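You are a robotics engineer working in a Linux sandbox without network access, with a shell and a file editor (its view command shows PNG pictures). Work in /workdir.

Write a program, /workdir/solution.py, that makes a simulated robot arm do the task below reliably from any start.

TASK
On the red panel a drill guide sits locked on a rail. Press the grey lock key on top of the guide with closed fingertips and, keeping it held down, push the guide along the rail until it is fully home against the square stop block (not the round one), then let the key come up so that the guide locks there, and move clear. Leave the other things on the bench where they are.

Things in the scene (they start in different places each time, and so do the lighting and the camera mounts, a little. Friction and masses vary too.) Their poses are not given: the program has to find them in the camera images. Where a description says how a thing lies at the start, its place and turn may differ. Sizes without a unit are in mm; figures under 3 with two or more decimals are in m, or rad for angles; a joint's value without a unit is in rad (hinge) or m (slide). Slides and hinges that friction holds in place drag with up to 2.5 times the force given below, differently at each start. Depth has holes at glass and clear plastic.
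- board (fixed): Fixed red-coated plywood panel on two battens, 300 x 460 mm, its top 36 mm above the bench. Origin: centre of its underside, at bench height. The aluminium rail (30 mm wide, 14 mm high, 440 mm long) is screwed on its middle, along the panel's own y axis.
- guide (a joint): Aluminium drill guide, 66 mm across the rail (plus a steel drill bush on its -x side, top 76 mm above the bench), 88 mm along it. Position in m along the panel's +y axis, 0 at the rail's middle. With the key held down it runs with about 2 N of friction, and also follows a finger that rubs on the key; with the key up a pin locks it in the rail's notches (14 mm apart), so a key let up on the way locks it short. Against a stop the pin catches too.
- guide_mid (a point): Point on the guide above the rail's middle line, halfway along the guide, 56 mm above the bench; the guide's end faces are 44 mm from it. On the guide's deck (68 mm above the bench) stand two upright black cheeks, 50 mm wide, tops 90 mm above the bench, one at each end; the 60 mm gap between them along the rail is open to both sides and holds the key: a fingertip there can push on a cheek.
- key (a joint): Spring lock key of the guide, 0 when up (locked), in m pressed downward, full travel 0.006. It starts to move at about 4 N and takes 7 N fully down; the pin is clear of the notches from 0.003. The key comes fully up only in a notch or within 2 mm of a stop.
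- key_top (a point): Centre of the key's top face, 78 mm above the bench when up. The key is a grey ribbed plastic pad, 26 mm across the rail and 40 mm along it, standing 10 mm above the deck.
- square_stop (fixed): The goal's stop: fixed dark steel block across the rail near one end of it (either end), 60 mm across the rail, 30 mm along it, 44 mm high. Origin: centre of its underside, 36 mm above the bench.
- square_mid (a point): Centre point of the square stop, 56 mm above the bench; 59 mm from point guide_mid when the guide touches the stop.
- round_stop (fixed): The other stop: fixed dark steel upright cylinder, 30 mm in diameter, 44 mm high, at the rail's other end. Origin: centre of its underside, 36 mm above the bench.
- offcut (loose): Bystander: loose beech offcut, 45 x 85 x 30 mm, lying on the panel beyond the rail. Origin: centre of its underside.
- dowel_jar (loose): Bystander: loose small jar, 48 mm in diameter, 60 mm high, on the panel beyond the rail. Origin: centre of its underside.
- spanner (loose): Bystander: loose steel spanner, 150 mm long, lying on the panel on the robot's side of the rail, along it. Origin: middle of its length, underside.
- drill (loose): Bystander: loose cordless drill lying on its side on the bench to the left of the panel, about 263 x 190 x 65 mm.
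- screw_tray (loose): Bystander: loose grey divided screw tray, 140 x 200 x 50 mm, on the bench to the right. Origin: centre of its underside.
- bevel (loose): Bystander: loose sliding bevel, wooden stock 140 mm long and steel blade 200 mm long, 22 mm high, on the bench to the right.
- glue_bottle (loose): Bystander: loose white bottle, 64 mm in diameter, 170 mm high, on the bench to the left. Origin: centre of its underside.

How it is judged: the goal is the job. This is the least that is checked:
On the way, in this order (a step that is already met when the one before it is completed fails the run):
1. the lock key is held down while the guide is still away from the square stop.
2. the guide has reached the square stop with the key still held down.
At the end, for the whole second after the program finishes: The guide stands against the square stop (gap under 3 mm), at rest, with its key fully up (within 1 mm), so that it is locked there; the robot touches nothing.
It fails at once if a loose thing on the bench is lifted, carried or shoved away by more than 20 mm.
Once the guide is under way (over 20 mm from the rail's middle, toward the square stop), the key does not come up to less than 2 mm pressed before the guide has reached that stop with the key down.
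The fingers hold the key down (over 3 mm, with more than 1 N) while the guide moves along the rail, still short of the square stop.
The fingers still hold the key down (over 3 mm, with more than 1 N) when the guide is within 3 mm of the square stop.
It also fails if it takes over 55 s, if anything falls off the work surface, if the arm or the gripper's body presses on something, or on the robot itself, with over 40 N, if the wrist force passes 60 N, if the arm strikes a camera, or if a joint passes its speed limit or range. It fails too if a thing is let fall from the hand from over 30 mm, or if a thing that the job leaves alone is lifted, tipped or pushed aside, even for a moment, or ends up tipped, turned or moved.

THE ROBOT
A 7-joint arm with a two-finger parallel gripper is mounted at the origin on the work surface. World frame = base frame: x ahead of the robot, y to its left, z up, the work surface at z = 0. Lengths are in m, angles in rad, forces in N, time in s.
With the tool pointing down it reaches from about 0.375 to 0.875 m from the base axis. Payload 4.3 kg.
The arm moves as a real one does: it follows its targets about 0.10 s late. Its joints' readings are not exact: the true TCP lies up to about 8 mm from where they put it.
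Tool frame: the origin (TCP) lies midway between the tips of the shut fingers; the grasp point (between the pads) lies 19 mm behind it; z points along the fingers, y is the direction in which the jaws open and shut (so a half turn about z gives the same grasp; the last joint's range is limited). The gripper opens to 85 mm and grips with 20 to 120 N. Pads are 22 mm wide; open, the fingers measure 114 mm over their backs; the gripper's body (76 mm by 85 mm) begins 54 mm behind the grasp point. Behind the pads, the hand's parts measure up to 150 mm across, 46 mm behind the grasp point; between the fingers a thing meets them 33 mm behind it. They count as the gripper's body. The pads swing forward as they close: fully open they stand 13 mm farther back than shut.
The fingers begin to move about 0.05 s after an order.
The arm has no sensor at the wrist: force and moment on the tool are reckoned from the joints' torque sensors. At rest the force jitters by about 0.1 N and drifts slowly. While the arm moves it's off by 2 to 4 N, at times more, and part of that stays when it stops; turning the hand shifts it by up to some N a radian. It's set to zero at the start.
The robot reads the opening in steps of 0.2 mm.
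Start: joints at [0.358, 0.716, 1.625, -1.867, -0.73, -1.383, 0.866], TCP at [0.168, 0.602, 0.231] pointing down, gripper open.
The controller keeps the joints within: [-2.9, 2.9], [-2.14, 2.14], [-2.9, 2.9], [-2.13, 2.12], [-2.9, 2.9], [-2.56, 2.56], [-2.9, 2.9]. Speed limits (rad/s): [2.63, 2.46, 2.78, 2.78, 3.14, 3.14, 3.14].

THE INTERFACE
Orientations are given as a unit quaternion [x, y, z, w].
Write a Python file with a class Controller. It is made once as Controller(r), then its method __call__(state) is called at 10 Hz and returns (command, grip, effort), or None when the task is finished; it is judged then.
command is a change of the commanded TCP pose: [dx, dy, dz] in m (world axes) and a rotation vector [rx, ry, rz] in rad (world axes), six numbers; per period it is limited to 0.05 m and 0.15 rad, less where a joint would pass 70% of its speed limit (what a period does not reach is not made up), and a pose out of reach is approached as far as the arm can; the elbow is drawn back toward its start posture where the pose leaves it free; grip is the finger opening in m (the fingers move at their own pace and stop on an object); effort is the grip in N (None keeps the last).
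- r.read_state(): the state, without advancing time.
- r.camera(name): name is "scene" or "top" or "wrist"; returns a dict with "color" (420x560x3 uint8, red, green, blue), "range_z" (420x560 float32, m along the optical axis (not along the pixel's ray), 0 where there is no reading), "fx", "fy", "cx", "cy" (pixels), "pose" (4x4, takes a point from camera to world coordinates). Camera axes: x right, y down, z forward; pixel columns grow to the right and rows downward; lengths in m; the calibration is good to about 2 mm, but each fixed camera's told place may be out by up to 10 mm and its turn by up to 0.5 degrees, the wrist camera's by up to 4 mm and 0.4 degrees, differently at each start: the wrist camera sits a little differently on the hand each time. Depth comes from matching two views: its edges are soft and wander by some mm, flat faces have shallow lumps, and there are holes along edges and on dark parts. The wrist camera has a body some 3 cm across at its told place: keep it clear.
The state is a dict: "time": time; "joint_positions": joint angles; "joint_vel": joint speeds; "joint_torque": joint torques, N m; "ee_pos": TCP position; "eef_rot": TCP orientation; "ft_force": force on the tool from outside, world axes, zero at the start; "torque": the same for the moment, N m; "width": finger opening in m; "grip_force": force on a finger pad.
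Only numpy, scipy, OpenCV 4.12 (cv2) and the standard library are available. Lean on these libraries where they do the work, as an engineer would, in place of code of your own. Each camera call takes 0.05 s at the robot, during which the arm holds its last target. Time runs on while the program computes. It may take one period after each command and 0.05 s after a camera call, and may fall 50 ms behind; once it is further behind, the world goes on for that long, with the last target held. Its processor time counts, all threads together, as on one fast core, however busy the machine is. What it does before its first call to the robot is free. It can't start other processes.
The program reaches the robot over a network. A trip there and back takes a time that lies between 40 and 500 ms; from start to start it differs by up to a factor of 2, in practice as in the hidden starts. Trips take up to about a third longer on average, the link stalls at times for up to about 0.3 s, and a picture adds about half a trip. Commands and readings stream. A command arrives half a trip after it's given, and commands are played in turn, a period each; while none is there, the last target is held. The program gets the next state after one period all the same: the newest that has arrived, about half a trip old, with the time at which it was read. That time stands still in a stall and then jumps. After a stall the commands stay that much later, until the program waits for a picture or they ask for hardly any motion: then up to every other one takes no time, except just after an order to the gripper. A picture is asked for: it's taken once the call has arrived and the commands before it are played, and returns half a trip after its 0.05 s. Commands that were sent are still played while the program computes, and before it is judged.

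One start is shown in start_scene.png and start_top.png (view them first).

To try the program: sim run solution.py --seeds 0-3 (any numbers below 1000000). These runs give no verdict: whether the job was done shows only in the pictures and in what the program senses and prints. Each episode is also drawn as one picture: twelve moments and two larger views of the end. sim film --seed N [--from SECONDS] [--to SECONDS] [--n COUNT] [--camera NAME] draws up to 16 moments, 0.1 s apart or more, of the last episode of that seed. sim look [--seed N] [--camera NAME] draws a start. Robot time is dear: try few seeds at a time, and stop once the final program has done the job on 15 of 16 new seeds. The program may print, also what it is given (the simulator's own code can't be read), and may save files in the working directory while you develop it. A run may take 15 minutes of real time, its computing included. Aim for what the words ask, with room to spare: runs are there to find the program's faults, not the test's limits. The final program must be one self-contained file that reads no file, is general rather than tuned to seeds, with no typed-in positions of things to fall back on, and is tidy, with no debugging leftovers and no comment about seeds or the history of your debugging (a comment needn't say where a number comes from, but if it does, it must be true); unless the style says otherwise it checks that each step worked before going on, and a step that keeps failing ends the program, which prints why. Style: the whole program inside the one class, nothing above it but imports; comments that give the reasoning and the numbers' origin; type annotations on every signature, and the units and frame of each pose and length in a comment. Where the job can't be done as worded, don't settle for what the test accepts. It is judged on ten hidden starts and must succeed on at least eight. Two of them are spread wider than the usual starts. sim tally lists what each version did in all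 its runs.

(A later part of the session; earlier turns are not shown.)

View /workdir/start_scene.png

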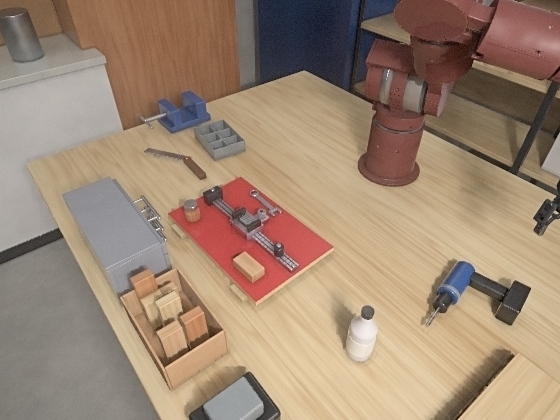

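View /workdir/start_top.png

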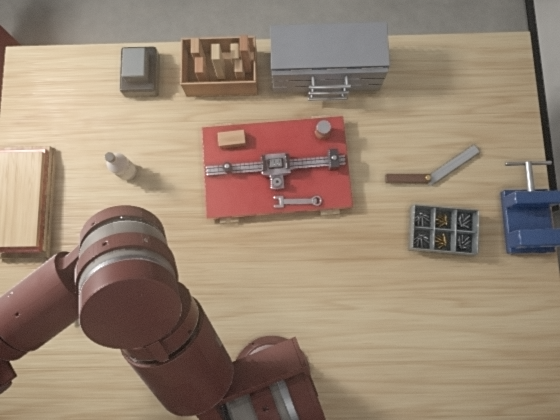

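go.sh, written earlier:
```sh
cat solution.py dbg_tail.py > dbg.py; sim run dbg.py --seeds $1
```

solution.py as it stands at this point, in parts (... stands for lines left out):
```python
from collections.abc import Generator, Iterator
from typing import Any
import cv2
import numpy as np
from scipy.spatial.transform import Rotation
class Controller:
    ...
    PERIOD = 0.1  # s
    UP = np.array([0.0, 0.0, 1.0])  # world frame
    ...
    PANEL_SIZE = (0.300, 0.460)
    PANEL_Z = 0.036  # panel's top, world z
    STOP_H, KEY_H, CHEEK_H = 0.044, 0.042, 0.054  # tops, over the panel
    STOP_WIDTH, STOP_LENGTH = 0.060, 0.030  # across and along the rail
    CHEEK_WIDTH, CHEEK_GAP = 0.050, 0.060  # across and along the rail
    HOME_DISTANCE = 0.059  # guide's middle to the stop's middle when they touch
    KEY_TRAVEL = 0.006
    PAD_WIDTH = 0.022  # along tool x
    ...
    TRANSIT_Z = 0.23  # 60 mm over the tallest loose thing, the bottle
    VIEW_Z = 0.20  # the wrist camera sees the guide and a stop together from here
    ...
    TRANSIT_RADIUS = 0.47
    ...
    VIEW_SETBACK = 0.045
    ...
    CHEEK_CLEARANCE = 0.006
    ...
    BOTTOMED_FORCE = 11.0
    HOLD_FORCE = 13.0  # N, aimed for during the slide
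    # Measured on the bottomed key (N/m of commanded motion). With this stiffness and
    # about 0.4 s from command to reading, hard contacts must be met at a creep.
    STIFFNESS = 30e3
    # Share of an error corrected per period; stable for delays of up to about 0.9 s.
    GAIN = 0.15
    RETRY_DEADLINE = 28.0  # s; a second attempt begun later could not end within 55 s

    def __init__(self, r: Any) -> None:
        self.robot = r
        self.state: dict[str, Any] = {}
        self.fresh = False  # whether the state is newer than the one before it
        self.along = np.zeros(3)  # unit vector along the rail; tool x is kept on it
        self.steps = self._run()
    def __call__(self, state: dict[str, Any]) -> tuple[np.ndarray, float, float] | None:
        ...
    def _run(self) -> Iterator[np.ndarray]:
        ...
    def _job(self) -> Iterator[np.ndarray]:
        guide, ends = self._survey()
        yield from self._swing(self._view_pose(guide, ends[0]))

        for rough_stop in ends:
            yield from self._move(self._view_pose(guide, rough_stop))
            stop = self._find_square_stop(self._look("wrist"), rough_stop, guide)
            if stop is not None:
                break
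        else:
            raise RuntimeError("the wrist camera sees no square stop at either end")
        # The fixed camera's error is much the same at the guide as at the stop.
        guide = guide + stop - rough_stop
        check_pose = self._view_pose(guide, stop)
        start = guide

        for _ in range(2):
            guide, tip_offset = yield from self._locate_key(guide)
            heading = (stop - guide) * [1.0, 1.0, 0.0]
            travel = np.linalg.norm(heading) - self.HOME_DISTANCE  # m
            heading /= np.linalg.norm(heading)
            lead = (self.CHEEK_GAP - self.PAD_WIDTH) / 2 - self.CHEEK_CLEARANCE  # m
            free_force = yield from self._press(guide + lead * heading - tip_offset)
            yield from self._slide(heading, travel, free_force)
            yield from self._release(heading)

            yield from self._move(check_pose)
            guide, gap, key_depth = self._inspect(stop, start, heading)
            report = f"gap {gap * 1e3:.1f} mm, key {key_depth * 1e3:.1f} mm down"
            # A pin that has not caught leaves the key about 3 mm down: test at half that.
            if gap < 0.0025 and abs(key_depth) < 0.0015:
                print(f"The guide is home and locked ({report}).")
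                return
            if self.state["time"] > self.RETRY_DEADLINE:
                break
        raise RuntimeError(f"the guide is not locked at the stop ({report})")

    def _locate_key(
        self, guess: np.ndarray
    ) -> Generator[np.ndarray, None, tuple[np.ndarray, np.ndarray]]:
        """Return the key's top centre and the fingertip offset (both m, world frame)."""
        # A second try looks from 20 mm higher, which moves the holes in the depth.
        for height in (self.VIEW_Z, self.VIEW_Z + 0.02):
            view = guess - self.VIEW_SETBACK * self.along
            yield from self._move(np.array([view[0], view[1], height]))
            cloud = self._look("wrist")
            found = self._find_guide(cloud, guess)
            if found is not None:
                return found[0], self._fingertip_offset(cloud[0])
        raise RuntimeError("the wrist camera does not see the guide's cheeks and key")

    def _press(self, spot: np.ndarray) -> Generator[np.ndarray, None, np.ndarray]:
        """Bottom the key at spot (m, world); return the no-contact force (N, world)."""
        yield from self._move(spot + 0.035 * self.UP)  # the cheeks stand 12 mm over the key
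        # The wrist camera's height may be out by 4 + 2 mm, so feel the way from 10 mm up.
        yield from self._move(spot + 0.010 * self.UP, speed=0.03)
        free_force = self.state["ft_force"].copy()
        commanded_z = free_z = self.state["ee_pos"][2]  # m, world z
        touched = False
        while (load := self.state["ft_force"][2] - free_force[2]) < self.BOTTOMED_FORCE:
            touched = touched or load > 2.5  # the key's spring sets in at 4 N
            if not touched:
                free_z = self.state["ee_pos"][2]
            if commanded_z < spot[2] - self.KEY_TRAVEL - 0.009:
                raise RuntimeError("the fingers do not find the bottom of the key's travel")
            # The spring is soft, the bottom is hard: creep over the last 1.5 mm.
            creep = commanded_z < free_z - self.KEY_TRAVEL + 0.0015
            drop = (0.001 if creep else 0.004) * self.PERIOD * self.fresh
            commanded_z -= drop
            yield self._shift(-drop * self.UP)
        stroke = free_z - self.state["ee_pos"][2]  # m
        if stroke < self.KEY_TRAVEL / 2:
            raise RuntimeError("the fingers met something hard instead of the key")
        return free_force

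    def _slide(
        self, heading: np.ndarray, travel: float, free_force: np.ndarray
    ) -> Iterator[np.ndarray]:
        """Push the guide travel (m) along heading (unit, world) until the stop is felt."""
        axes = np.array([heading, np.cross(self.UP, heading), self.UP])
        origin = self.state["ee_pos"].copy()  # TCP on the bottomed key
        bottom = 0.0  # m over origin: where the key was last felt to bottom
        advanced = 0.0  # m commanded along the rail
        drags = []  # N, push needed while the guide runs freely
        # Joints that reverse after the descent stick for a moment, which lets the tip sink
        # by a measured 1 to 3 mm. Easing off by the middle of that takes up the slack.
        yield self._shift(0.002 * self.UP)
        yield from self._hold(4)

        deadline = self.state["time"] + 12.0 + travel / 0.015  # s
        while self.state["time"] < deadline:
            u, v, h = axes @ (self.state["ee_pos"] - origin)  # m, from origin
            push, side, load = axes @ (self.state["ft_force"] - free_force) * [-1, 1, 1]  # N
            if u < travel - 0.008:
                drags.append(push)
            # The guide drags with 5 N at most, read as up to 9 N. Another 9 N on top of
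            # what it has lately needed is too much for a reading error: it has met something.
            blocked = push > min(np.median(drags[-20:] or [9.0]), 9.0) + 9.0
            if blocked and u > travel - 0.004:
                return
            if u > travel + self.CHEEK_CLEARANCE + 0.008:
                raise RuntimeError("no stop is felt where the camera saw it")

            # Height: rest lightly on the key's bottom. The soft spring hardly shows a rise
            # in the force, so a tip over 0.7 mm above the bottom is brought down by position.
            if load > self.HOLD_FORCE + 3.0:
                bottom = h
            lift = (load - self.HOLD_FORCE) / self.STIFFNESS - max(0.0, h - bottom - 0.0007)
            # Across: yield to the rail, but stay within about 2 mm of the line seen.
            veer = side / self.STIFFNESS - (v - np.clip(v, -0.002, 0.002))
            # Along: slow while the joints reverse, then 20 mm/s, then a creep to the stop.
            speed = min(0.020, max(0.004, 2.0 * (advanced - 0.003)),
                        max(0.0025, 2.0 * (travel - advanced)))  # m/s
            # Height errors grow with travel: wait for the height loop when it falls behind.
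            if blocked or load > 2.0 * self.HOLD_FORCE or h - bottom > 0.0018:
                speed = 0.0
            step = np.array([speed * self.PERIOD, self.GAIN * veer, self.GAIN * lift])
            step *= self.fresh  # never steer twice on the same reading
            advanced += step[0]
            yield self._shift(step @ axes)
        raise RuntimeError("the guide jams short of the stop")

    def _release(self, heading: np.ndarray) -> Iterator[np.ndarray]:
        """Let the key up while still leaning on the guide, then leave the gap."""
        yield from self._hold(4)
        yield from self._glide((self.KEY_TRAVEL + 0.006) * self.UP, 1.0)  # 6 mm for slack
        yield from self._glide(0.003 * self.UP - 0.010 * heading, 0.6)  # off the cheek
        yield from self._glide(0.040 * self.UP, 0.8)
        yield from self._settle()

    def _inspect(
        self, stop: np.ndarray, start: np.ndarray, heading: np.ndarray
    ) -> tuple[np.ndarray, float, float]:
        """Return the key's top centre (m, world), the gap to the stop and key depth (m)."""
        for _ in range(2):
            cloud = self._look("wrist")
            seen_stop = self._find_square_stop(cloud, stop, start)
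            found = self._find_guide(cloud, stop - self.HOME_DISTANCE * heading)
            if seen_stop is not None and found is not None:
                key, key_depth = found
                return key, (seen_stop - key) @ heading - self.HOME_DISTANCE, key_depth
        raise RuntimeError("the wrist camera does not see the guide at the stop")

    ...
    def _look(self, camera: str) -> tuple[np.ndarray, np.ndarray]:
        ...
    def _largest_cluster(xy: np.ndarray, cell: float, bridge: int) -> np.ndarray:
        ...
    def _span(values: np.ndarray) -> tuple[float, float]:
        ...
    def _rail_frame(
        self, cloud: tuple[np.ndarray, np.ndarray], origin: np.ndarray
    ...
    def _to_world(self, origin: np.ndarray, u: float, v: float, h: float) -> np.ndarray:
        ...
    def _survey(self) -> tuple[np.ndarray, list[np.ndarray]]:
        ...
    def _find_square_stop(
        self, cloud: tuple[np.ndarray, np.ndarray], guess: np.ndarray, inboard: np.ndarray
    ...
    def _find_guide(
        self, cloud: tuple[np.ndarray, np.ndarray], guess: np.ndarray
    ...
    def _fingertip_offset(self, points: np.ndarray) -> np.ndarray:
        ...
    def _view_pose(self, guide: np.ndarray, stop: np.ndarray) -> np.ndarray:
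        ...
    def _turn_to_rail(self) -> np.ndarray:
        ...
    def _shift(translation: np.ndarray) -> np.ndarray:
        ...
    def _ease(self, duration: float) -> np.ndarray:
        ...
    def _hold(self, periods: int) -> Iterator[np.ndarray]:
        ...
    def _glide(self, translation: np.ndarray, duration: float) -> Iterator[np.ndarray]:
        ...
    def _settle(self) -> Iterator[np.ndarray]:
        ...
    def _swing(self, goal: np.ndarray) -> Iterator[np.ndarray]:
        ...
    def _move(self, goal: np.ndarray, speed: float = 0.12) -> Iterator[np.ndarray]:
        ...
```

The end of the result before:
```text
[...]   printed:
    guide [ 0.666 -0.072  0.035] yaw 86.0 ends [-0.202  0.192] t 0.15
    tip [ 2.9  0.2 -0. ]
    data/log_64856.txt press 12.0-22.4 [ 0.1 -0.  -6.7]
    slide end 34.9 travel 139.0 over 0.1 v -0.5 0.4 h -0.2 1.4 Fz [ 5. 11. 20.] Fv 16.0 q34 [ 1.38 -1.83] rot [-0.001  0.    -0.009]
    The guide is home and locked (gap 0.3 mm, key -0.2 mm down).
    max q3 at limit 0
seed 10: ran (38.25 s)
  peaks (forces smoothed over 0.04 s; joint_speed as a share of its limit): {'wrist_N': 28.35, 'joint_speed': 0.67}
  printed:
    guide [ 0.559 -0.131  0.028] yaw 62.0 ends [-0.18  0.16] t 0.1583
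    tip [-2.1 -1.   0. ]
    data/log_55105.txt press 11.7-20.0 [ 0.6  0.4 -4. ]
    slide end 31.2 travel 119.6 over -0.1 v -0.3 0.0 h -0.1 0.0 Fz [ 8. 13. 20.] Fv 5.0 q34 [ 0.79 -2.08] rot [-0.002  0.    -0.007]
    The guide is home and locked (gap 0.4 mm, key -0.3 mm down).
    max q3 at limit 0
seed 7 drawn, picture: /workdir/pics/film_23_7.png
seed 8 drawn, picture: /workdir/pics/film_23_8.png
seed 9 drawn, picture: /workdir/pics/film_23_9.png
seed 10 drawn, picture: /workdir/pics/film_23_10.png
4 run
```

```bash
cd /workdir; awk 'NR%3==0' data/log_64904.txt; echo; grep slide data/log_64856.txt | awk 'NR%3==0'
```

```text
press 12.28 22.37 2.44 94.69 34.48 3.34 121.19 -0.09 0.66 -1.13 1.37 -1.78
press 12.60 4.74 0.52 47.64 27.55 2.89 97.98 0.59 1.80 0.76 1.37 -1.82
press 12.89 0.00 -0.00 35.00 7.62 -1.45 47.32 -1.44 1.31 -0.82 1.32 -1.87
press 13.17 0.00 -0.00 35.00 1.77 -1.01 33.35 -0.94 1.58 -0.98 1.32 -1.88
press 13.51 0.00 -0.00 35.00 1.60 1.05 36.37 -0.16 2.09 -1.39 1.33 -1.88
press 13.80 0.00 -0.00 35.00 2.54 -0.18 34.77 -1.76 1.85 -0.63 1.34 -1.88
press 14.10 -0.74 0.04 27.32 2.49 -0.18 34.97 -1.90 1.91 -0.81 1.35 -1.89
press 14.41 -2.04 0.11 13.75 2.92 -0.37 28.39 -0.65 3.24 -0.17 1.35 -1.89
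press 14.70 -2.39 0.13 10.11 2.43 -0.86 13.43 -0.54 2.41 0.18 1.34 -1.90
press 15.01 -2.39 0.13 10.11 0.57 -0.45 9.39 -0.42 1.60 -0.92 1.33 -1.90
press 15.29 -2.39 0.13 10.11 -2.55 0.76 10.05 -0.41 1.45 -0.00 1.34 -1.90
press 15.60 -2.39 0.13 10.11 -0.55 0.01 9.88 -1.30 1.74 -0.93 1.35 -1.90
press 15.89 -2.39 0.13 9.31 0.08 -0.05 10.06 -1.62 1.67 -0.97 1.35 -1.91
press 16.20 -2.39 0.13 8.11 0.14 -0.08 9.29 -0.91 1.47 -1.09 1.35 -1.91
press 16.49 -2.39 0.13 6.91 0.11 -0.14 8.07 -1.01 1.02 -0.31 1.36 -1.91
press 16.81 -2.39 0.13 5.71 0.14 -0.13 6.83 -1.12 1.26 -0.09 1.36 -1.91
press 17.09 -2.39 0.13 4.51 0.13 -0.13 5.70 -1.04 1.30 0.10 1.36 -1.91
press 17.40 -2.39 0.13 3.31 0.14 -0.12 4.47 -1.15 1.43 -0.34 1.36 -1.91
press 17.60 -2.39 0.13 2.51 0.14 -0.13 3.67 -1.22 0.94 -0.11 1.36 -1.91
press 18.01 -2.39 0.13 1.31 0.18 -0.12 2.48 -1.03 1.00 -0.19 1.36 -1.91
press 18.30 -2.39 0.13 0.11 0.13 -0.09 1.61 -1.24 1.68 -0.47 1.36 -1.91
press 18.59 -2.39 0.13 -1.09 0.12 -0.13 0.38 -1.10 2.05 -0.52 1.37 -1.91
press 18.88 -2.39 0.13 -2.29 0.14 -0.09 -0.67 -1.16 0.36 3.41 1.37 -1.92
press 19.19 -2.39 0.13 -3.49 0.14 -0.09 -1.96 -0.97 0.24 4.18 1.37 -1.92
press 19.50 -2.39 0.13 -4.69 0.14 -0.10 -3.20 -1.28 0.03 5.18 1.37 -1.92
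press 19.81 -2.39 0.13 -4.99 0.14 -0.09 -4.42 -1.50 -0.29 5.75 1.37 -1.92
press 20.07 -2.39 0.13 -5.29 0.14 -0.09 -4.95 -1.34 -1.03 6.01 1.37 -1.92
press 20.41 -2.39 0.13 -5.59 0.14 -0.09 -5.24 -0.96 -1.01 6.06 1.37 -1.92
press 20.52 -2.39 0.13 -5.79 0.14 -0.09 -5.35 -0.81 -1.14 6.09 1.37 -1.92
press 21.01 -2.39 0.13 -6.09 0.14 -0.09 -5.80 -0.92 -1.32 6.58 1.37 -1.92
press 21.30 -2.39 0.13 -6.39 0.15 -0.09 -6.02 -0.86 -1.46 6.48 1.37 -1.92
press 21.60 -2.39 0.13 -6.69 0.15 -0.08 -6.31 -0.71 -1.44 6.34 1.37 -1.92
slide 21.89 -2.39 0.18 -4.79 0.15 -0.05 -6.44 -0.56 -3.52 12.91 1.38 -1.92
slide 22.20 -2.39 0.18 -4.79 0.18 0.05 -5.82 -1.47 -5.28 6.37 1.38 -1.92
slide 22.49 -1.19 0.07 -5.01 0.20 0.17 -5.40 -1.16 -5.56 5.66 1.38 -1.92
slide 22.80 0.01 -0.02 -5.36 0.85 0.25 -5.03 -3.16 -5.17 5.79 1.38 -1.92
slide 23.11 1.21 -0.08 -5.76 1.88 0.05 -5.09 -3.56 2.07 6.46 1.38 -1.92
slide 23.40 2.41 -0.09 -6.03 2.87 0.11 -5.48 -4.01 -0.49 6.32 1.38 -1.92
slide 23.70 3.78 -0.14 -6.12 4.05 0.11 -5.91 -3.48 -1.17 6.44 1.38 -1.92
slide 24.00 6.09 -0.15 -6.20 5.17 0.07 -5.93 -3.09 0.78 6.63 1.38 -1.92
slide 24.29 10.07 -0.16 -6.28 7.04 0.06 -6.01 -3.73 1.27 6.41 1.38 -1.92
slide 24.61 15.96 -0.15 -6.36 10.55 0.03 -6.11 -3.80 3.05 7.23 1.39 -1.92
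slide 24.89 21.96 -0.11 -6.44 15.66 -0.04 -6.25 -3.72 5.71 6.73 1.39 -1.92
slide 25.18 27.96 -0.02 -6.50 21.19 -0.17 -6.39 -4.58 7.72 9.46 1.39 -1.92
slide 25.50 33.96 0.10 -6.50 27.31 -0.27 -6.46 -4.73 10.36 13.82 1.39 -1.92
slide 25.80 39.96 0.27 -6.43 32.87 -0.38 -6.51 -4.42 13.51 17.41 1.39 -1.92
slide 26.06 45.96 0.49 -6.31 37.58 -0.49 -6.56 -3.36 17.45 21.47 1.39 -1.92
slide 26.40 49.96 0.64 -6.23 44.53 -0.47 -6.55 -4.35 16.96 21.05 1.39 -1.92
slide 26.70 55.96 0.86 -6.12 48.09 -0.50 -6.51 -4.66 16.20 17.51 1.39 -1.92
slide 27.00 61.96 1.04 -6.03 54.57 -0.47 -6.51 -4.86 13.19 18.50 1.39 -1.91
slide 27.31 67.96 1.20 -5.93 60.80 -0.46 -6.52 -5.39 11.64 18.64 1.39 -1.91
slide 27.59 73.96 1.35 -5.82 66.52 -0.47 -6.52 -4.62 11.33 18.82 1.39 -1.91
slide 27.88 79.96 1.48 -5.72 72.38 -0.47 -6.50 -4.17 10.33 18.75 1.39 -1.91
slide 28.21 85.96 1.60 -5.63 78.86 -0.48 -6.49 -4.09 8.93 17.61 1.39 -1.90
slide 28.51 91.96 1.70 -5.57 84.78 -0.48 -6.46 -3.94 8.20 15.73 1.39 -1.90
slide 28.80 97.96 1.78 -5.53 90.50 -0.49 -6.44 -4.10 6.61 13.80 1.39 -1.90
slide 29.07 103.96 1.86 -5.51 95.85 -0.49 -6.42 -4.06 6.30 12.14 1.39 -1.89
slide 29.38 109.96 1.92 -5.53 101.79 -0.49 -6.39 -3.79 5.65 9.54 1.39 -1.89
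slide 29.70 115.96 1.97 -5.58 107.84 -0.48 -6.37 -3.11 4.70 8.66 1.39 -1.89
slide 29.99 121.96 2.00 -5.66 113.37 -0.47 -6.34 -3.07 3.15 6.43 1.39 -1.88
slide 30.30 127.50 2.00 -5.73 119.18 -0.45 -6.29 -3.25 1.01 7.10 1.39 -1.88
slide 30.61 130.57 2.00 -5.81 124.89 -0.42 -6.20 -4.26 0.87 6.69 1.39 -1.87
slide 30.90 132.14 1.97 -5.90 128.28 -0.40 -6.14 -3.95 -0.51 5.81 1.39 -1.87
slide 31.20 132.98 1.93 -6.00 129.95 -0.39 -6.11 -3.84 -1.59 5.24 1.39 -1.87
slide 31.50 133.73 1.88 -6.09 130.75 -0.38 -6.12 -3.59 -2.07 5.51 1.39 -1.87
slide 31.77 134.48 1.83 -6.19 131.31 -0.38 -6.15 -3.93 -1.33 5.60 1.39 -1.87
slide 32.08 135.23 1.79 -6.29 132.29 -0.41 -6.27 -3.40 -0.36 5.39 1.39 -1.87
slide 32.38 135.98 1.77 -6.38 132.98 -0.42 -6.34 -3.36 -0.17 6.45 1.39 -1.87
slide 32.70 136.73 1.72 -6.45 133.72 -0.42 -6.37 -3.08 -1.59 8.20 1.39 -1.87
slide 33.00 137.48 1.67 -6.49 134.42 -0.41 -6.38 -3.02 -1.89 9.47 1.39 -1.87
slide 33.31 138.23 1.61 -6.50 135.28 -0.41 -6.41 -2.97 -2.02 11.41 1.39 -1.87
slide 33.60 138.98 1.56 -6.52 135.43 -0.42 -6.40 -10.27 -1.48 11.01 1.39 -1.87
slide 33.90 139.73 1.53 -6.58 136.16 -0.22 -6.34 -5.93 -0.23 5.69 1.39 -1.87
slide 34.21 140.48 1.50 -6.61 136.51 -0.17 -6.40 -10.36 -0.44 9.89 1.39 -1.87
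slide 34.51 141.23 1.47 -6.65 137.27 -0.09 -6.37 -8.49 0.42 8.15 1.39 -1.87
slide 34.80 141.98 1.46 -6.69 137.93 -0.07 -6.40 -10.77 0.81 9.74 1.39 -1.87
slide 35.11 142.73 1.45 -6.71 138.52 -0.03 -6.42 -11.68 0.84 11.16 1.39 -1.86
slide 35.39 143.48 1.44 -6.72 139.15 0.01 -6.43 -11.55 0.80 11.53 1.39 -1.86
slide 35.70 144.23 1.43 -6.73 139.86 0.07 -6.43 -11.46 0.84 11.47 1.39 -1.86
slide 35.98 144.98 1.42 -6.73 140.52 0.10 -6.44 -11.72 1.03 11.79 1.39 -1.86
slide 36.30 145.73 1.41 -6.74 141.26 0.15 -6.45 -12.21 1.02 11.43 1.39 -1.86
slide 36.59 146.48 1.40 -6.75 141.95 0.19 -6.45 -12.43 0.73 11.25 1.39 -1.86
rel 36.90 146.73 1.40 -6.75 142.30 0.23 -6.48 -17.57 -0.91 14.79 1.39 -1.86
rel 37.19 146.73 1.40 -6.45 142.34 0.25 -6.51 -21.54 -2.63 17.60 1.39 -1.86
rel 37.51 146.73 1.40 -2.60 142.34 0.25 -6.50 -21.38 -2.72 17.57 1.39 -1.86
rel 37.79 146.73 1.40 2.78 142.41 0.19 -6.50 -29.78 0.78 16.73 1.39 -1.86
rel 38.10 146.73 1.40 5.25 142.41 -0.56 -3.47 -26.71 8.57 -19.40 1.39 -1.86
rel 38.39 141.73 1.40 6.75 142.46 -1.07 0.11 -27.40 6.87 -24.92 1.40 -1.86
rel 38.70 136.73 1.40 8.25 142.43 -1.30 1.16 -22.02 4.01 -21.45 1.40 -1.86
rel 39.01 136.73 1.40 20.60 142.27 -0.88 4.77 -5.03 0.55 -4.13 1.40 -1.86
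rel 39.30 136.73 1.40 42.39 139.82 -2.13 12.00 -0.81 0.83 -1.93 1.41 -1.86
rel 39.60 136.73 1.40 48.25 136.48 2.33 38.09 -0.77 1.01 -2.26 1.43 -1.84
rel 39.80 136.73 1.40 48.25 138.99 1.53 47.76 -0.08 -0.08 -1.57 1.44 -1.83
rel 40.21 145.10 1.07 61.91 139.57 1.30 48.67 -0.62 0.43 -1.83 1.45 -1.83
rel 40.51 172.81 -0.03 107.16 145.53 -1.10 57.91 -2.03 0.51 -2.55 1.46 -1.82
rel 40.80 181.18 -0.37 120.82 174.35 0.62 105.85 -0.65 1.77 -1.80 1.50 -1.76
rel 41.10 181.18 -0.37 120.82 185.52 0.09 122.62 -1.19 1.96 -0.96 1.51 -1.73

slide 22.58 0.09 0.04 -4.92 0.15 -0.00 -6.74 0.06 -4.75 14.25 1.38 -1.91
slide 22.89 0.49 0.01 -4.98 0.19 0.11 -5.81 -1.20 -6.14 5.53 1.39 -1.91
slide 23.18 1.69 -0.08 -5.15 0.20 0.13 -5.79 -1.37 -5.98 5.38 1.39 -1.91
slide 23.48 2.89 -0.16 -5.46 1.06 0.33 -5.45 -4.11 -5.97 4.94 1.39 -1.91
slide 23.78 4.09 -0.20 -5.85 2.28 0.26 -5.31 -3.77 -3.39 4.53 1.39 -1.91
slide 24.08 5.29 -0.19 -6.14 3.02 0.12 -5.70 -3.25 1.81 5.01 1.39 -1.91
slide 24.37 6.89 -0.19 -6.27 4.17 0.18 -6.05 -3.39 -0.42 5.03 1.39 -1.91
slide 24.69 9.66 -0.17 -6.36 5.76 0.12 -6.34 -3.75 2.44 6.02 1.39 -1.91
slide 24.99 14.44 -0.13 -6.45 7.91 0.10 -6.37 -3.93 2.16 5.67 1.39 -1.91
slide 25.28 20.44 -0.07 -6.55 11.70 -0.10 -6.58 -4.73 3.91 5.56 1.39 -1.91
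slide 25.57 26.44 0.03 -6.57 16.96 -0.28 -6.74 -3.48 6.93 12.18 1.39 -1.91
slide 25.87 32.44 0.21 -6.52 22.30 -0.44 -6.81 -3.00 12.58 16.69 1.39 -1.91
slide 26.07 36.44 0.36 -6.46 25.95 -0.48 -6.81 -3.74 13.91 16.84 1.39 -1.91
slide 26.49 42.44 0.55 -6.38 34.10 -0.45 -6.81 -4.99 13.00 16.84 1.39 -1.90
slide 26.78 48.44 0.74 -6.31 39.15 -0.41 -6.79 -4.85 10.85 16.25 1.39 -1.90
slide 27.08 54.44 0.89 -6.24 45.26 -0.39 -6.78 -4.29 8.93 16.72 1.39 -1.90
slide 27.39 60.44 1.01 -6.18 51.20 -0.37 -6.75 -4.39 8.62 15.47 1.39 -1.89
slide 27.68 66.44 1.16 -6.16 56.98 -0.34 -6.72 -4.78 8.51 12.20 1.39 -1.89
slide 27.99 72.44 1.28 -6.18 62.84 -0.32 -6.69 -3.44 6.99 10.19 1.39 -1.89
slide 28.27 78.44 1.38 -6.22 68.15 -0.30 -6.67 -3.86 5.57 8.89 1.39 -1.88
slide 28.57 84.44 1.45 -6.27 73.79 -0.24 -6.65 -4.43 3.88 7.20 1.39 -1.88
slide 28.89 90.44 1.50 -6.37 79.78 -0.22 -6.60 -4.12 2.52 4.78 1.39 -1.88
slide 29.18 96.44 1.53 -6.48 85.38 -0.15 -6.52 -4.57 0.77 4.39 1.39 -1.87
slide 29.48 102.44 1.52 -6.58 90.93 -0.15 -6.51 -4.41 -0.46 5.12 1.39 -1.87
slide 29.79 108.44 1.51 -6.66 97.32 -0.11 -6.63 -3.95 -1.63 7.59 1.39 -1.86
slide 30.07 114.44 1.48 -6.71 102.82 -0.10 -6.65 -4.22 -2.41 8.68 1.39 -1.86
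slide 30.39 120.44 1.45 -6.74 109.31 -0.09 -6.67 -4.94 -2.97 10.14 1.39 -1.85
slide 30.69 126.44 1.40 -6.75 115.31 -0.10 -6.68 -4.61 -3.69 11.28 1.39 -1.85
slide 30.98 132.18 1.36 -6.75 120.97 -0.09 -6.68 -5.34 -2.88 11.57 1.38 -1.85
slide 31.28 135.57 1.32 -6.76 126.99 -0.09 -6.68 -5.59 -3.88 11.12 1.38 -1.84
slide 31.57 137.31 1.25 -6.76 130.59 -0.10 -6.68 -4.70 -5.10 11.76 1.38 -1.84
slide 31.87 138.21 1.18 -6.77 132.42 -0.10 -6.67 -4.43 -4.98 10.86 1.38 -1.84
slide 32.18 138.96 1.13 -6.79 133.49 -0.12 -6.68 -4.93 -3.77 10.33 1.38 -1.83
slide 32.48 139.71 1.09 -6.81 134.24 -0.12 -6.69 -4.86 -3.18 10.94 1.38 -1.83
slide 32.78 140.46 1.05 -6.81 135.05 -0.14 -6.69 -4.62 -3.15 11.55 1.38 -1.83
slide 33.08 141.21 1.02 -6.82 135.81 -0.14 -6.69 -4.21 -2.31 11.52 1.38 -1.83
slide 33.38 141.96 0.99 -6.83 136.62 -0.14 -6.69 -3.78 -2.05 10.41 1.38 -1.83
slide 33.67 142.71 0.97 -6.86 137.39 -0.15 -6.68 -3.86 -1.64 10.38 1.38 -1.83
slide 33.98 143.46 0.95 -6.88 138.19 -0.14 -6.67 -3.71 -2.16 10.01 1.38 -1.83
slide 34.27 144.21 0.93 -6.92 138.92 -0.15 -6.66 -3.51 -1.86 9.02 1.38 -1.83
slide 34.58 144.96 0.90 -6.97 139.19 -0.13 -6.66 -7.69 -2.28 8.30 1.38 -1.83
```

```bash
cd /workdir; python3 - <<'E'
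s=open('solution.py').read()
def rep(a,b):
    global s
    assert s.count(a)==1,a
    s=s.replace(a,b)
def between(a,b,new):
    global s
    i=s.index(a);j=s.index(b,i);s=s[:i]+new+s[j:]
rep("    RETRY_DEADLINE = 28.0  # s; a second attempt begun later could not end within 55 s\n","")
between("        # The fixed camera's error is much","    def _locate_key",'''        # The fixed camera's error is much the same at the guide as at the stop.
        key, tip_offset = yield from self._locate_key(guide + stop - rough_stop)

        heading = (stop - key) * [1.0, 1.0, 0.0]
        travel = np.linalg.norm(heading) - self.HOME_DISTANCE  # m
        heading /= np.linalg.norm(heading)
        lead = (self.CHEEK_GAP - self.PAD_WIDTH) / 2 - self.CHEEK_CLEARANCE  # m
        free_force = yield from self._press(key + lead * heading - tip_offset)
        yield from self._slide(heading, travel, free_force)
        yield from self._release(heading, free_force)

        yield from self._move(self._view_pose(key, stop))
        gap, key_depth = self._inspect(stop, heading)
        report = f"gap {gap * 1e3:.1f} mm, key {key_depth * 1e3:.1f} mm down"
        # The gap must be under 3 mm. The pin clears the rail at 3 mm of key travel, so a
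        # key that is down by less than half of that has caught.
        if gap > 0.0025 or abs(key_depth) > 0.0015:
            raise RuntimeError(f"the guide is not locked at the stop ({report})")
        print(f"The guide is home and locked ({report}).")

''')
between('        free_force = self.state["ft_force"].copy()','        stroke =','''        free_force = self.state["ft_force"]
        free_readings = []  # N, world
        commanded_z = free_z = self.state["ee_pos"][2]  # m, world z
        while (load := self.state["ft_force"][2] - free_force[2]) < self.BOTTOMED_FORCE:
            z = self.state["ee_pos"][2]
            # The key's spring sets in with a step of 4 N; until then, follow the drift.
            if load < 2.0:
                free_readings.append(self.state["ft_force"])
                free_force, free_z = np.median(free_readings[-7:], axis=0), z
            if commanded_z < spot[2] - self.KEY_TRAVEL - 0.012:
                raise RuntimeError("the fingers do not find the bottom of the key's travel")
            # The spring is soft but the bottom is hard, so creep over the last 1.5 mm.
            # At 4 mm/s the reading trails the command by about as much again.
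            depth = free_z - min(commanded_z, z - 0.0015)  # m
            speed = 0.004 if depth < self.KEY_TRAVEL - 0.0015 else 0.001  # m/s
            drop = speed * self.PERIOD * self.fresh  # wait while the link stalls
            commanded_z -= drop
            yield self._shift(-drop * self.UP)
''')
rep("""        # by a measured 1 to 3 mm. Easing off by the middle of that takes up the slack.
        yield self._shift(0.002 * self.UP)""","""        # by a measured 1 to 3 mm. Easing off first takes up much of that slack, and with
        # no slack at all 1.5 mm still leaves the pin 1.5 mm clear of the notches.
        yield self._shift(0.0015 * self.UP)""")
between("    def _release","        yield from self._glide(0.003",'''    def _release(self, heading: np.ndarray, free_force: np.ndarray) -> Iterator[np.ndarray]:
        """Let the key up while leaning along heading (unit, world), then leave the gap."""
        rises = np.diff(self._ease(1.2)) * (self.KEY_TRAVEL + 0.006)  # m; 6 mm is for slack
        for rise in np.r_[np.zeros(6), rises]:
            # A lean of 8 N keeps the guide home; more only makes the pads rub on the cheek.
            # The arm yields more sideways than vertically, about 10 N/mm.
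            push = (free_force - self.state["ft_force"]) @ heading  # N
            ease_off = self.GAIN * max(0.0, push - 8.0) / 10e3 * self.fresh  # m
            yield self._shift(rise * self.UP - ease_off * heading)
''')
between("    def _inspect","        for _ in range(2):\n            cloud",'''    def _inspect(self, stop: np.ndarray, heading: np.ndarray) -> tuple[float, float]:
        """Return the guide's gap to stop (m, world) along heading and the key's depth (m)."""
        home = stop - self.HOME_DISTANCE * heading
''')
rep("self._find_square_stop(cloud, stop, start)","self._find_square_stop(cloud, stop, home)")
rep("self._find_guide(cloud, stop - self.HOME_DISTANCE * heading)","self._find_guide(cloud, home)")
rep("return key, (seen_stop - key)","return (seen_stop - key)")
open('solution.py','w').write(s)
E
rm data/log_*; sh go.sh 11-14; sh go.sh 8; sh go.sh 1
```

```text
seed 11: ran (34.38 s)
  peaks (forces smoothed over 0.04 s; joint_speed as a share of its limit): {'wrist_N': 26.69, 'joint_speed': 0.67}
  printed:
    guide [0.494 0.098 0.03 ] yaw 87.0 ends [-0.154  0.195] t 0.225
    tip [ 2.  -2.5 -0. ]
    data/log_50403.txt press 9.1-17.9 [ 0.1  0.4 -3.5]
    slide end 27.7 travel 93.7 over 0.1 v -0.1 0.1 h -0.2 0.0 Fz [10. 14. 26.] Fv 3.0 q34 [ 0.4 -2.1] rot [-0.    -0.001 -0.008]
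    The guide is home and locked (gap 0.8 mm, key -0.4 mm down).
    max q3 at limit 0.81
seed 12: ran (34.3 s)
  peaks (forces smoothed over 0.04 s; joint_speed as a share of its limit): {'wrist_N': 29.98, 'joint_speed': 0.67}
  printed:
    guide [0.449 0.148 0.032] yaw 103.0 ends [-0.156  0.148] t 0.1583
    tip [ 0.6  1.9 -0. ]
    data/log_44576.txt press 9.3-18.5 [-0.2 -0.2 -7.3]
    slide end 27.4 travel 97.3 over -0.7 v -1.1 0.1 h -0.2 0.9 Fz [ 2. 12. 24.] Fv 9.0 q34 [ 0.19 -2.11] rot [-0.003  0.001  0.001]
    The guide is home and locked (gap 1.1 mm, key -0.3 mm down).
    max q3 at limit 0.81
seed 13: ran (38.11 s)
  peaks (forces smoothed over 0.04 s; joint_speed as a share of its limit): {'wrist_N': 22.84, 'joint_speed': 0.67}
  printed:
    guide [0.511 0.09  0.047] yaw 94.0 ends [ 0.195 -0.159] t 0.1667
    tip [ 3.5  1.  -0. ]
    data/log_49301.txt press 8.9-18.3 [ 0.6 -1.1 -7.4]
    slide end 31.0 travel 137.3 over 0.8 v -0.0 1.7 h -0.1 0.1 Fz [ 6. 15. 18.] Fv 18.0 q34 [ 0.47 -2.01] rot [ 0.003 -0.002  0.003]
    The guide is home and locked (gap -0.2 mm, key -0.2 mm down).
    max q3 at limit 0.57
seed 14: ran (36.38 s)
  peaks (forces smoothed over 0.04 s; joint_speed as a share of its limit): {'wrist_N': 31.1, 'joint_speed': 0.67}
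  printed:
    guide [0.498 0.068 0.046] yaw -56.0 ends [-0.173  0.181] t 0.1833
    tip [-2.6 -0.8 -0. ]
    data/log_49672.txt press 9.3-18.6 [ 0.2 -0.  -6.9]
    slide end 29.6 travel 120.2 over 0.3 v -0.3 0.2 h -0.3 0.0 Fz [ 8. 13. 31.] Fv 7.0 q34 [ 0.13 -2.1 ] rot [ 0.005 -0.003 -0.005]
    The guide is home and locked (gap 0.5 mm, key -0.1 mm down).
    max q3 at limit 0.14
seed 11 drawn, picture: /workdir/pics/film_27_11.png
seed 12 drawn, picture: /workdir/pics/film_27_12.png
seed 13 drawn, picture: /workdir/pics/film_27_13.png
seed 14 drawn, picture: /workdir/pics/film_27_14.png
4 run
seed 8: ran (40.65 s)
  peaks (forces smoothed over 0.04 s; joint_speed as a share of its limit): {'wrist_N': 28.06, 'joint_speed': 0.67}
  printed:
    guide [ 0.654 -0.027  0.048] yaw 88.0 ends [-0.193  0.173] t 0.175
    tip [-0.5 -0.8 -0. ]
    data/log_64904.txt press 11.7-22.1 [ 0.1 -0.1 -6.4]
    slide end 34.0 travel 136.2 over -0.9 v -0.4 0.3 h -0.2 1.2 Fz [ 5. 10. 22.] Fv 17.0 q34 [ 1.39 -1.87] rot [-0.001 -0.001 -0.009]
    The guide is home and locked (gap 0.4 mm, key -0.2 mm down).
    max q3 at limit 0.82
seed 8 drawn, picture: /workdir/pics/film_28_8.png
1 run
seed 1: ran (36.33 s)
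  peaks (forces smoothed over 0.04 s; joint_speed as a share of its limit): {'wrist_N': 32.59, 'joint_speed': 0.67}
  printed:
    guide [0.565 0.027 0.036] yaw -59.0 ends [-0.173  0.167] t 0.1917
    tip [1.  1.2 0. ]
    data/log_56652.txt press 10.4-19.4 [ 0.4 -0.4 -6.6]
    slide end 29.6 travel 112.8 over 0.4 v -0.3 0.2 h -0.3 0.0 Fz [ 7. 13. 34.] Fv 7.0 q34 [ 0.58 -2.1 ] rot [ 0.003 -0.002 -0.005]
    The guide is home and locked (gap 0.4 mm, key -0.1 mm down).
    max q3 at limit 0
seed 1 drawn, picture: /workdir/pics/film_29_1.png
1 run
```

```bash
cd /workdir; for f in data/log_*; do echo $f; grep rel $f | head -28 | awk 'NR%3==1{printf "u%.1f z%.1f F%.0f,%.0f | ",$6,$8,$9,$11}'; echo; done; grep slide data/log_44576.txt | awk 'NR%4==0'
```

View /workdir/pics/film_27_14.png

```text
data/log_44576.txt
u96.4 z-7.4 F-16,20 | u96.5 z-7.5 F-21,24 | u96.5 z-7.5 F-21,24 | u96.5 z-7.5 F-21,24 | u96.5 z-7.3 F-15,11 | u96.5 z-3.8 F-2,5 | u96.8 z-0.6 F-2,-0 | u98.0 z5.2 F-3,-1 | u94.2 z6.7 F-0,-1 | u87.0 z8.6 F0,-1 | 
data/log_49301.txt
u138.8 z-7.3 F-14,14 | u138.9 z-7.4 F-17,15 | u138.9 z-7.4 F-17,15 | u138.9 z-7.4 F-17,15 | u139.3 z-7.2 F-7,7 | u141.1 z-3.3 F-5,5 | u142.5 z3.5 F-3,-2 | u142.5 z6.1 F-3,-2 | u137.9 z9.8 F0,0 | u132.8 z10.6 F-0,-1 | 
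data/log_49672.txt
u121.0 z-7.0 F-13,11 | u121.5 z-7.0 F-12,10 | u121.7 z-7.0 F-11,10 | u121.7 z-7.0 F-11,10 | u121.9 z-5.5 F-2,6 | u122.1 z-1.0 F-2,4 | u123.9 z4.5 F-0,-1 | u122.8 z6.5 F1,-0 | u119.3 z7.5 F2,-1 | u113.0 z9.7 F2,-1 | 
data/log_50403.txt
u93.9 z-3.6 F-15,18 | u94.5 z-3.6 F-16,18 | u94.5 z-3.6 F-16,18 | u94.5 z-3.6 F-16,18 | u94.7 z-2.7 F1,7 | u96.5 z1.4 F1,5 | u97.5 z7.1 F2,2 | u97.6 z10.2 F2,1 | u96.3 z11.2 F2,1 | u87.3 z13.7 F2,1 | 
data/log_56652.txt
u113.7 z-6.7 F-9,13 | u114.2 z-6.7 F-9,12 | u114.2 z-6.7 F-8,12 | u114.2 z-6.7 F-8,12 | u114.8 z-5.6 F0,5 | u116.6 z-1.4 F2,2 | u116.2 z4.4 F5,-2 | u115.2 z6.9 F6,-1 | u109.7 z8.6 F8,-1 | u104.9 z10.4 F7,-1 | 
data/log_64904.txt
u135.5 z-6.5 F-14,18 | u135.6 z-6.5 F-19,19 | u135.6 z-6.5 F-19,19 | u135.6 z-6.5 F-19,19 | u135.6 z-6.5 F-19,20 | u137.6 z-4.2 F-5,5 | u138.3 z0.8 F-0,-1 | u139.8 z5.2 F-1,-1 | u137.7 z7.3 F0,-1 | u130.6 z9.6 F1,-1 | 
slide 18.81 -0.21 -0.27 -5.95 -0.25 -0.16 -7.41 -2.05 -5.90 20.77 0.19 -2.12
slide 19.23 0.99 -0.28 -5.84 -0.38 -0.24 -7.43 2.27 -2.76 22.38 0.19 -2.12
slide 19.62 2.59 -0.29 -5.70 -0.37 -0.23 -7.43 2.15 -2.61 22.34 0.19 -2.12
slide 20.02 4.19 -0.28 -5.55 -0.43 -0.28 -7.45 -1.81 -0.29 23.44 0.19 -2.12
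slide 20.40 5.95 -0.23 -5.37 0.84 -0.27 -7.47 -4.74 0.11 24.55 0.19 -2.12
slide 20.82 9.35 -0.21 -5.20 2.80 -0.22 -7.48 -5.49 -1.92 23.43 0.19 -2.12
slide 21.21 16.14 -0.23 -5.03 5.77 -0.20 -7.50 -5.31 -2.69 24.73 0.19 -2.12
slide 21.63 24.14 -0.29 -4.88 12.47 -0.12 -7.41 -4.92 -6.93 18.93 0.19 -2.12
slide 21.99 32.14 -0.39 -4.79 19.63 -0.11 -7.42 -5.95 -6.88 19.78 0.19 -2.12
slide 22.43 40.14 -0.45 -4.75 28.54 -0.18 -7.40 -6.29 -3.73 17.21 0.19 -2.12
slide 22.82 48.14 -0.46 -4.80 36.62 -0.27 -7.29 -4.54 -1.21 9.48 0.19 -2.12
slide 23.23 56.14 -0.36 -4.93 45.02 -0.52 -7.28 -4.29 5.25 8.19 0.19 -2.12
slide 23.62 64.14 -0.20 -5.07 53.28 -1.02 -7.28 -4.44 6.01 8.30 0.19 -2.12
slide 24.02 72.14 -0.05 -5.25 61.38 -1.20 -7.15 -4.68 3.50 4.49 0.19 -2.12
slide 24.43 80.14 0.01 -5.45 69.88 -1.14 -6.81 -4.84 0.02 5.61 0.19 -2.12
slide 24.82 88.14 0.06 -5.70 78.05 -1.15 -6.45 -5.47 -0.13 7.52 0.19 -2.11
slide 25.23 93.43 0.09 -5.92 85.90 -1.16 -6.85 -5.01 -1.11 6.22 0.19 -2.11
slide 25.62 95.60 0.10 -6.12 91.24 -1.15 -7.07 -5.79 -1.58 5.83 0.19 -2.11
slide 26.02 96.65 0.10 -6.29 93.33 -1.16 -7.26 -6.70 -1.78 7.78 0.19 -2.11
slide 26.42 97.65 0.12 -6.38 94.46 -1.19 -7.32 -5.78 -0.22 12.06 0.19 -2.11
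slide 26.81 98.65 0.12 -6.39 95.46 -1.17 -7.36 -5.94 -1.16 14.63 0.19 -2.11
slide 27.21 99.65 0.10 -6.46 96.33 -1.12 -7.32 -9.89 -2.68 12.30 0.19 -2.11
```

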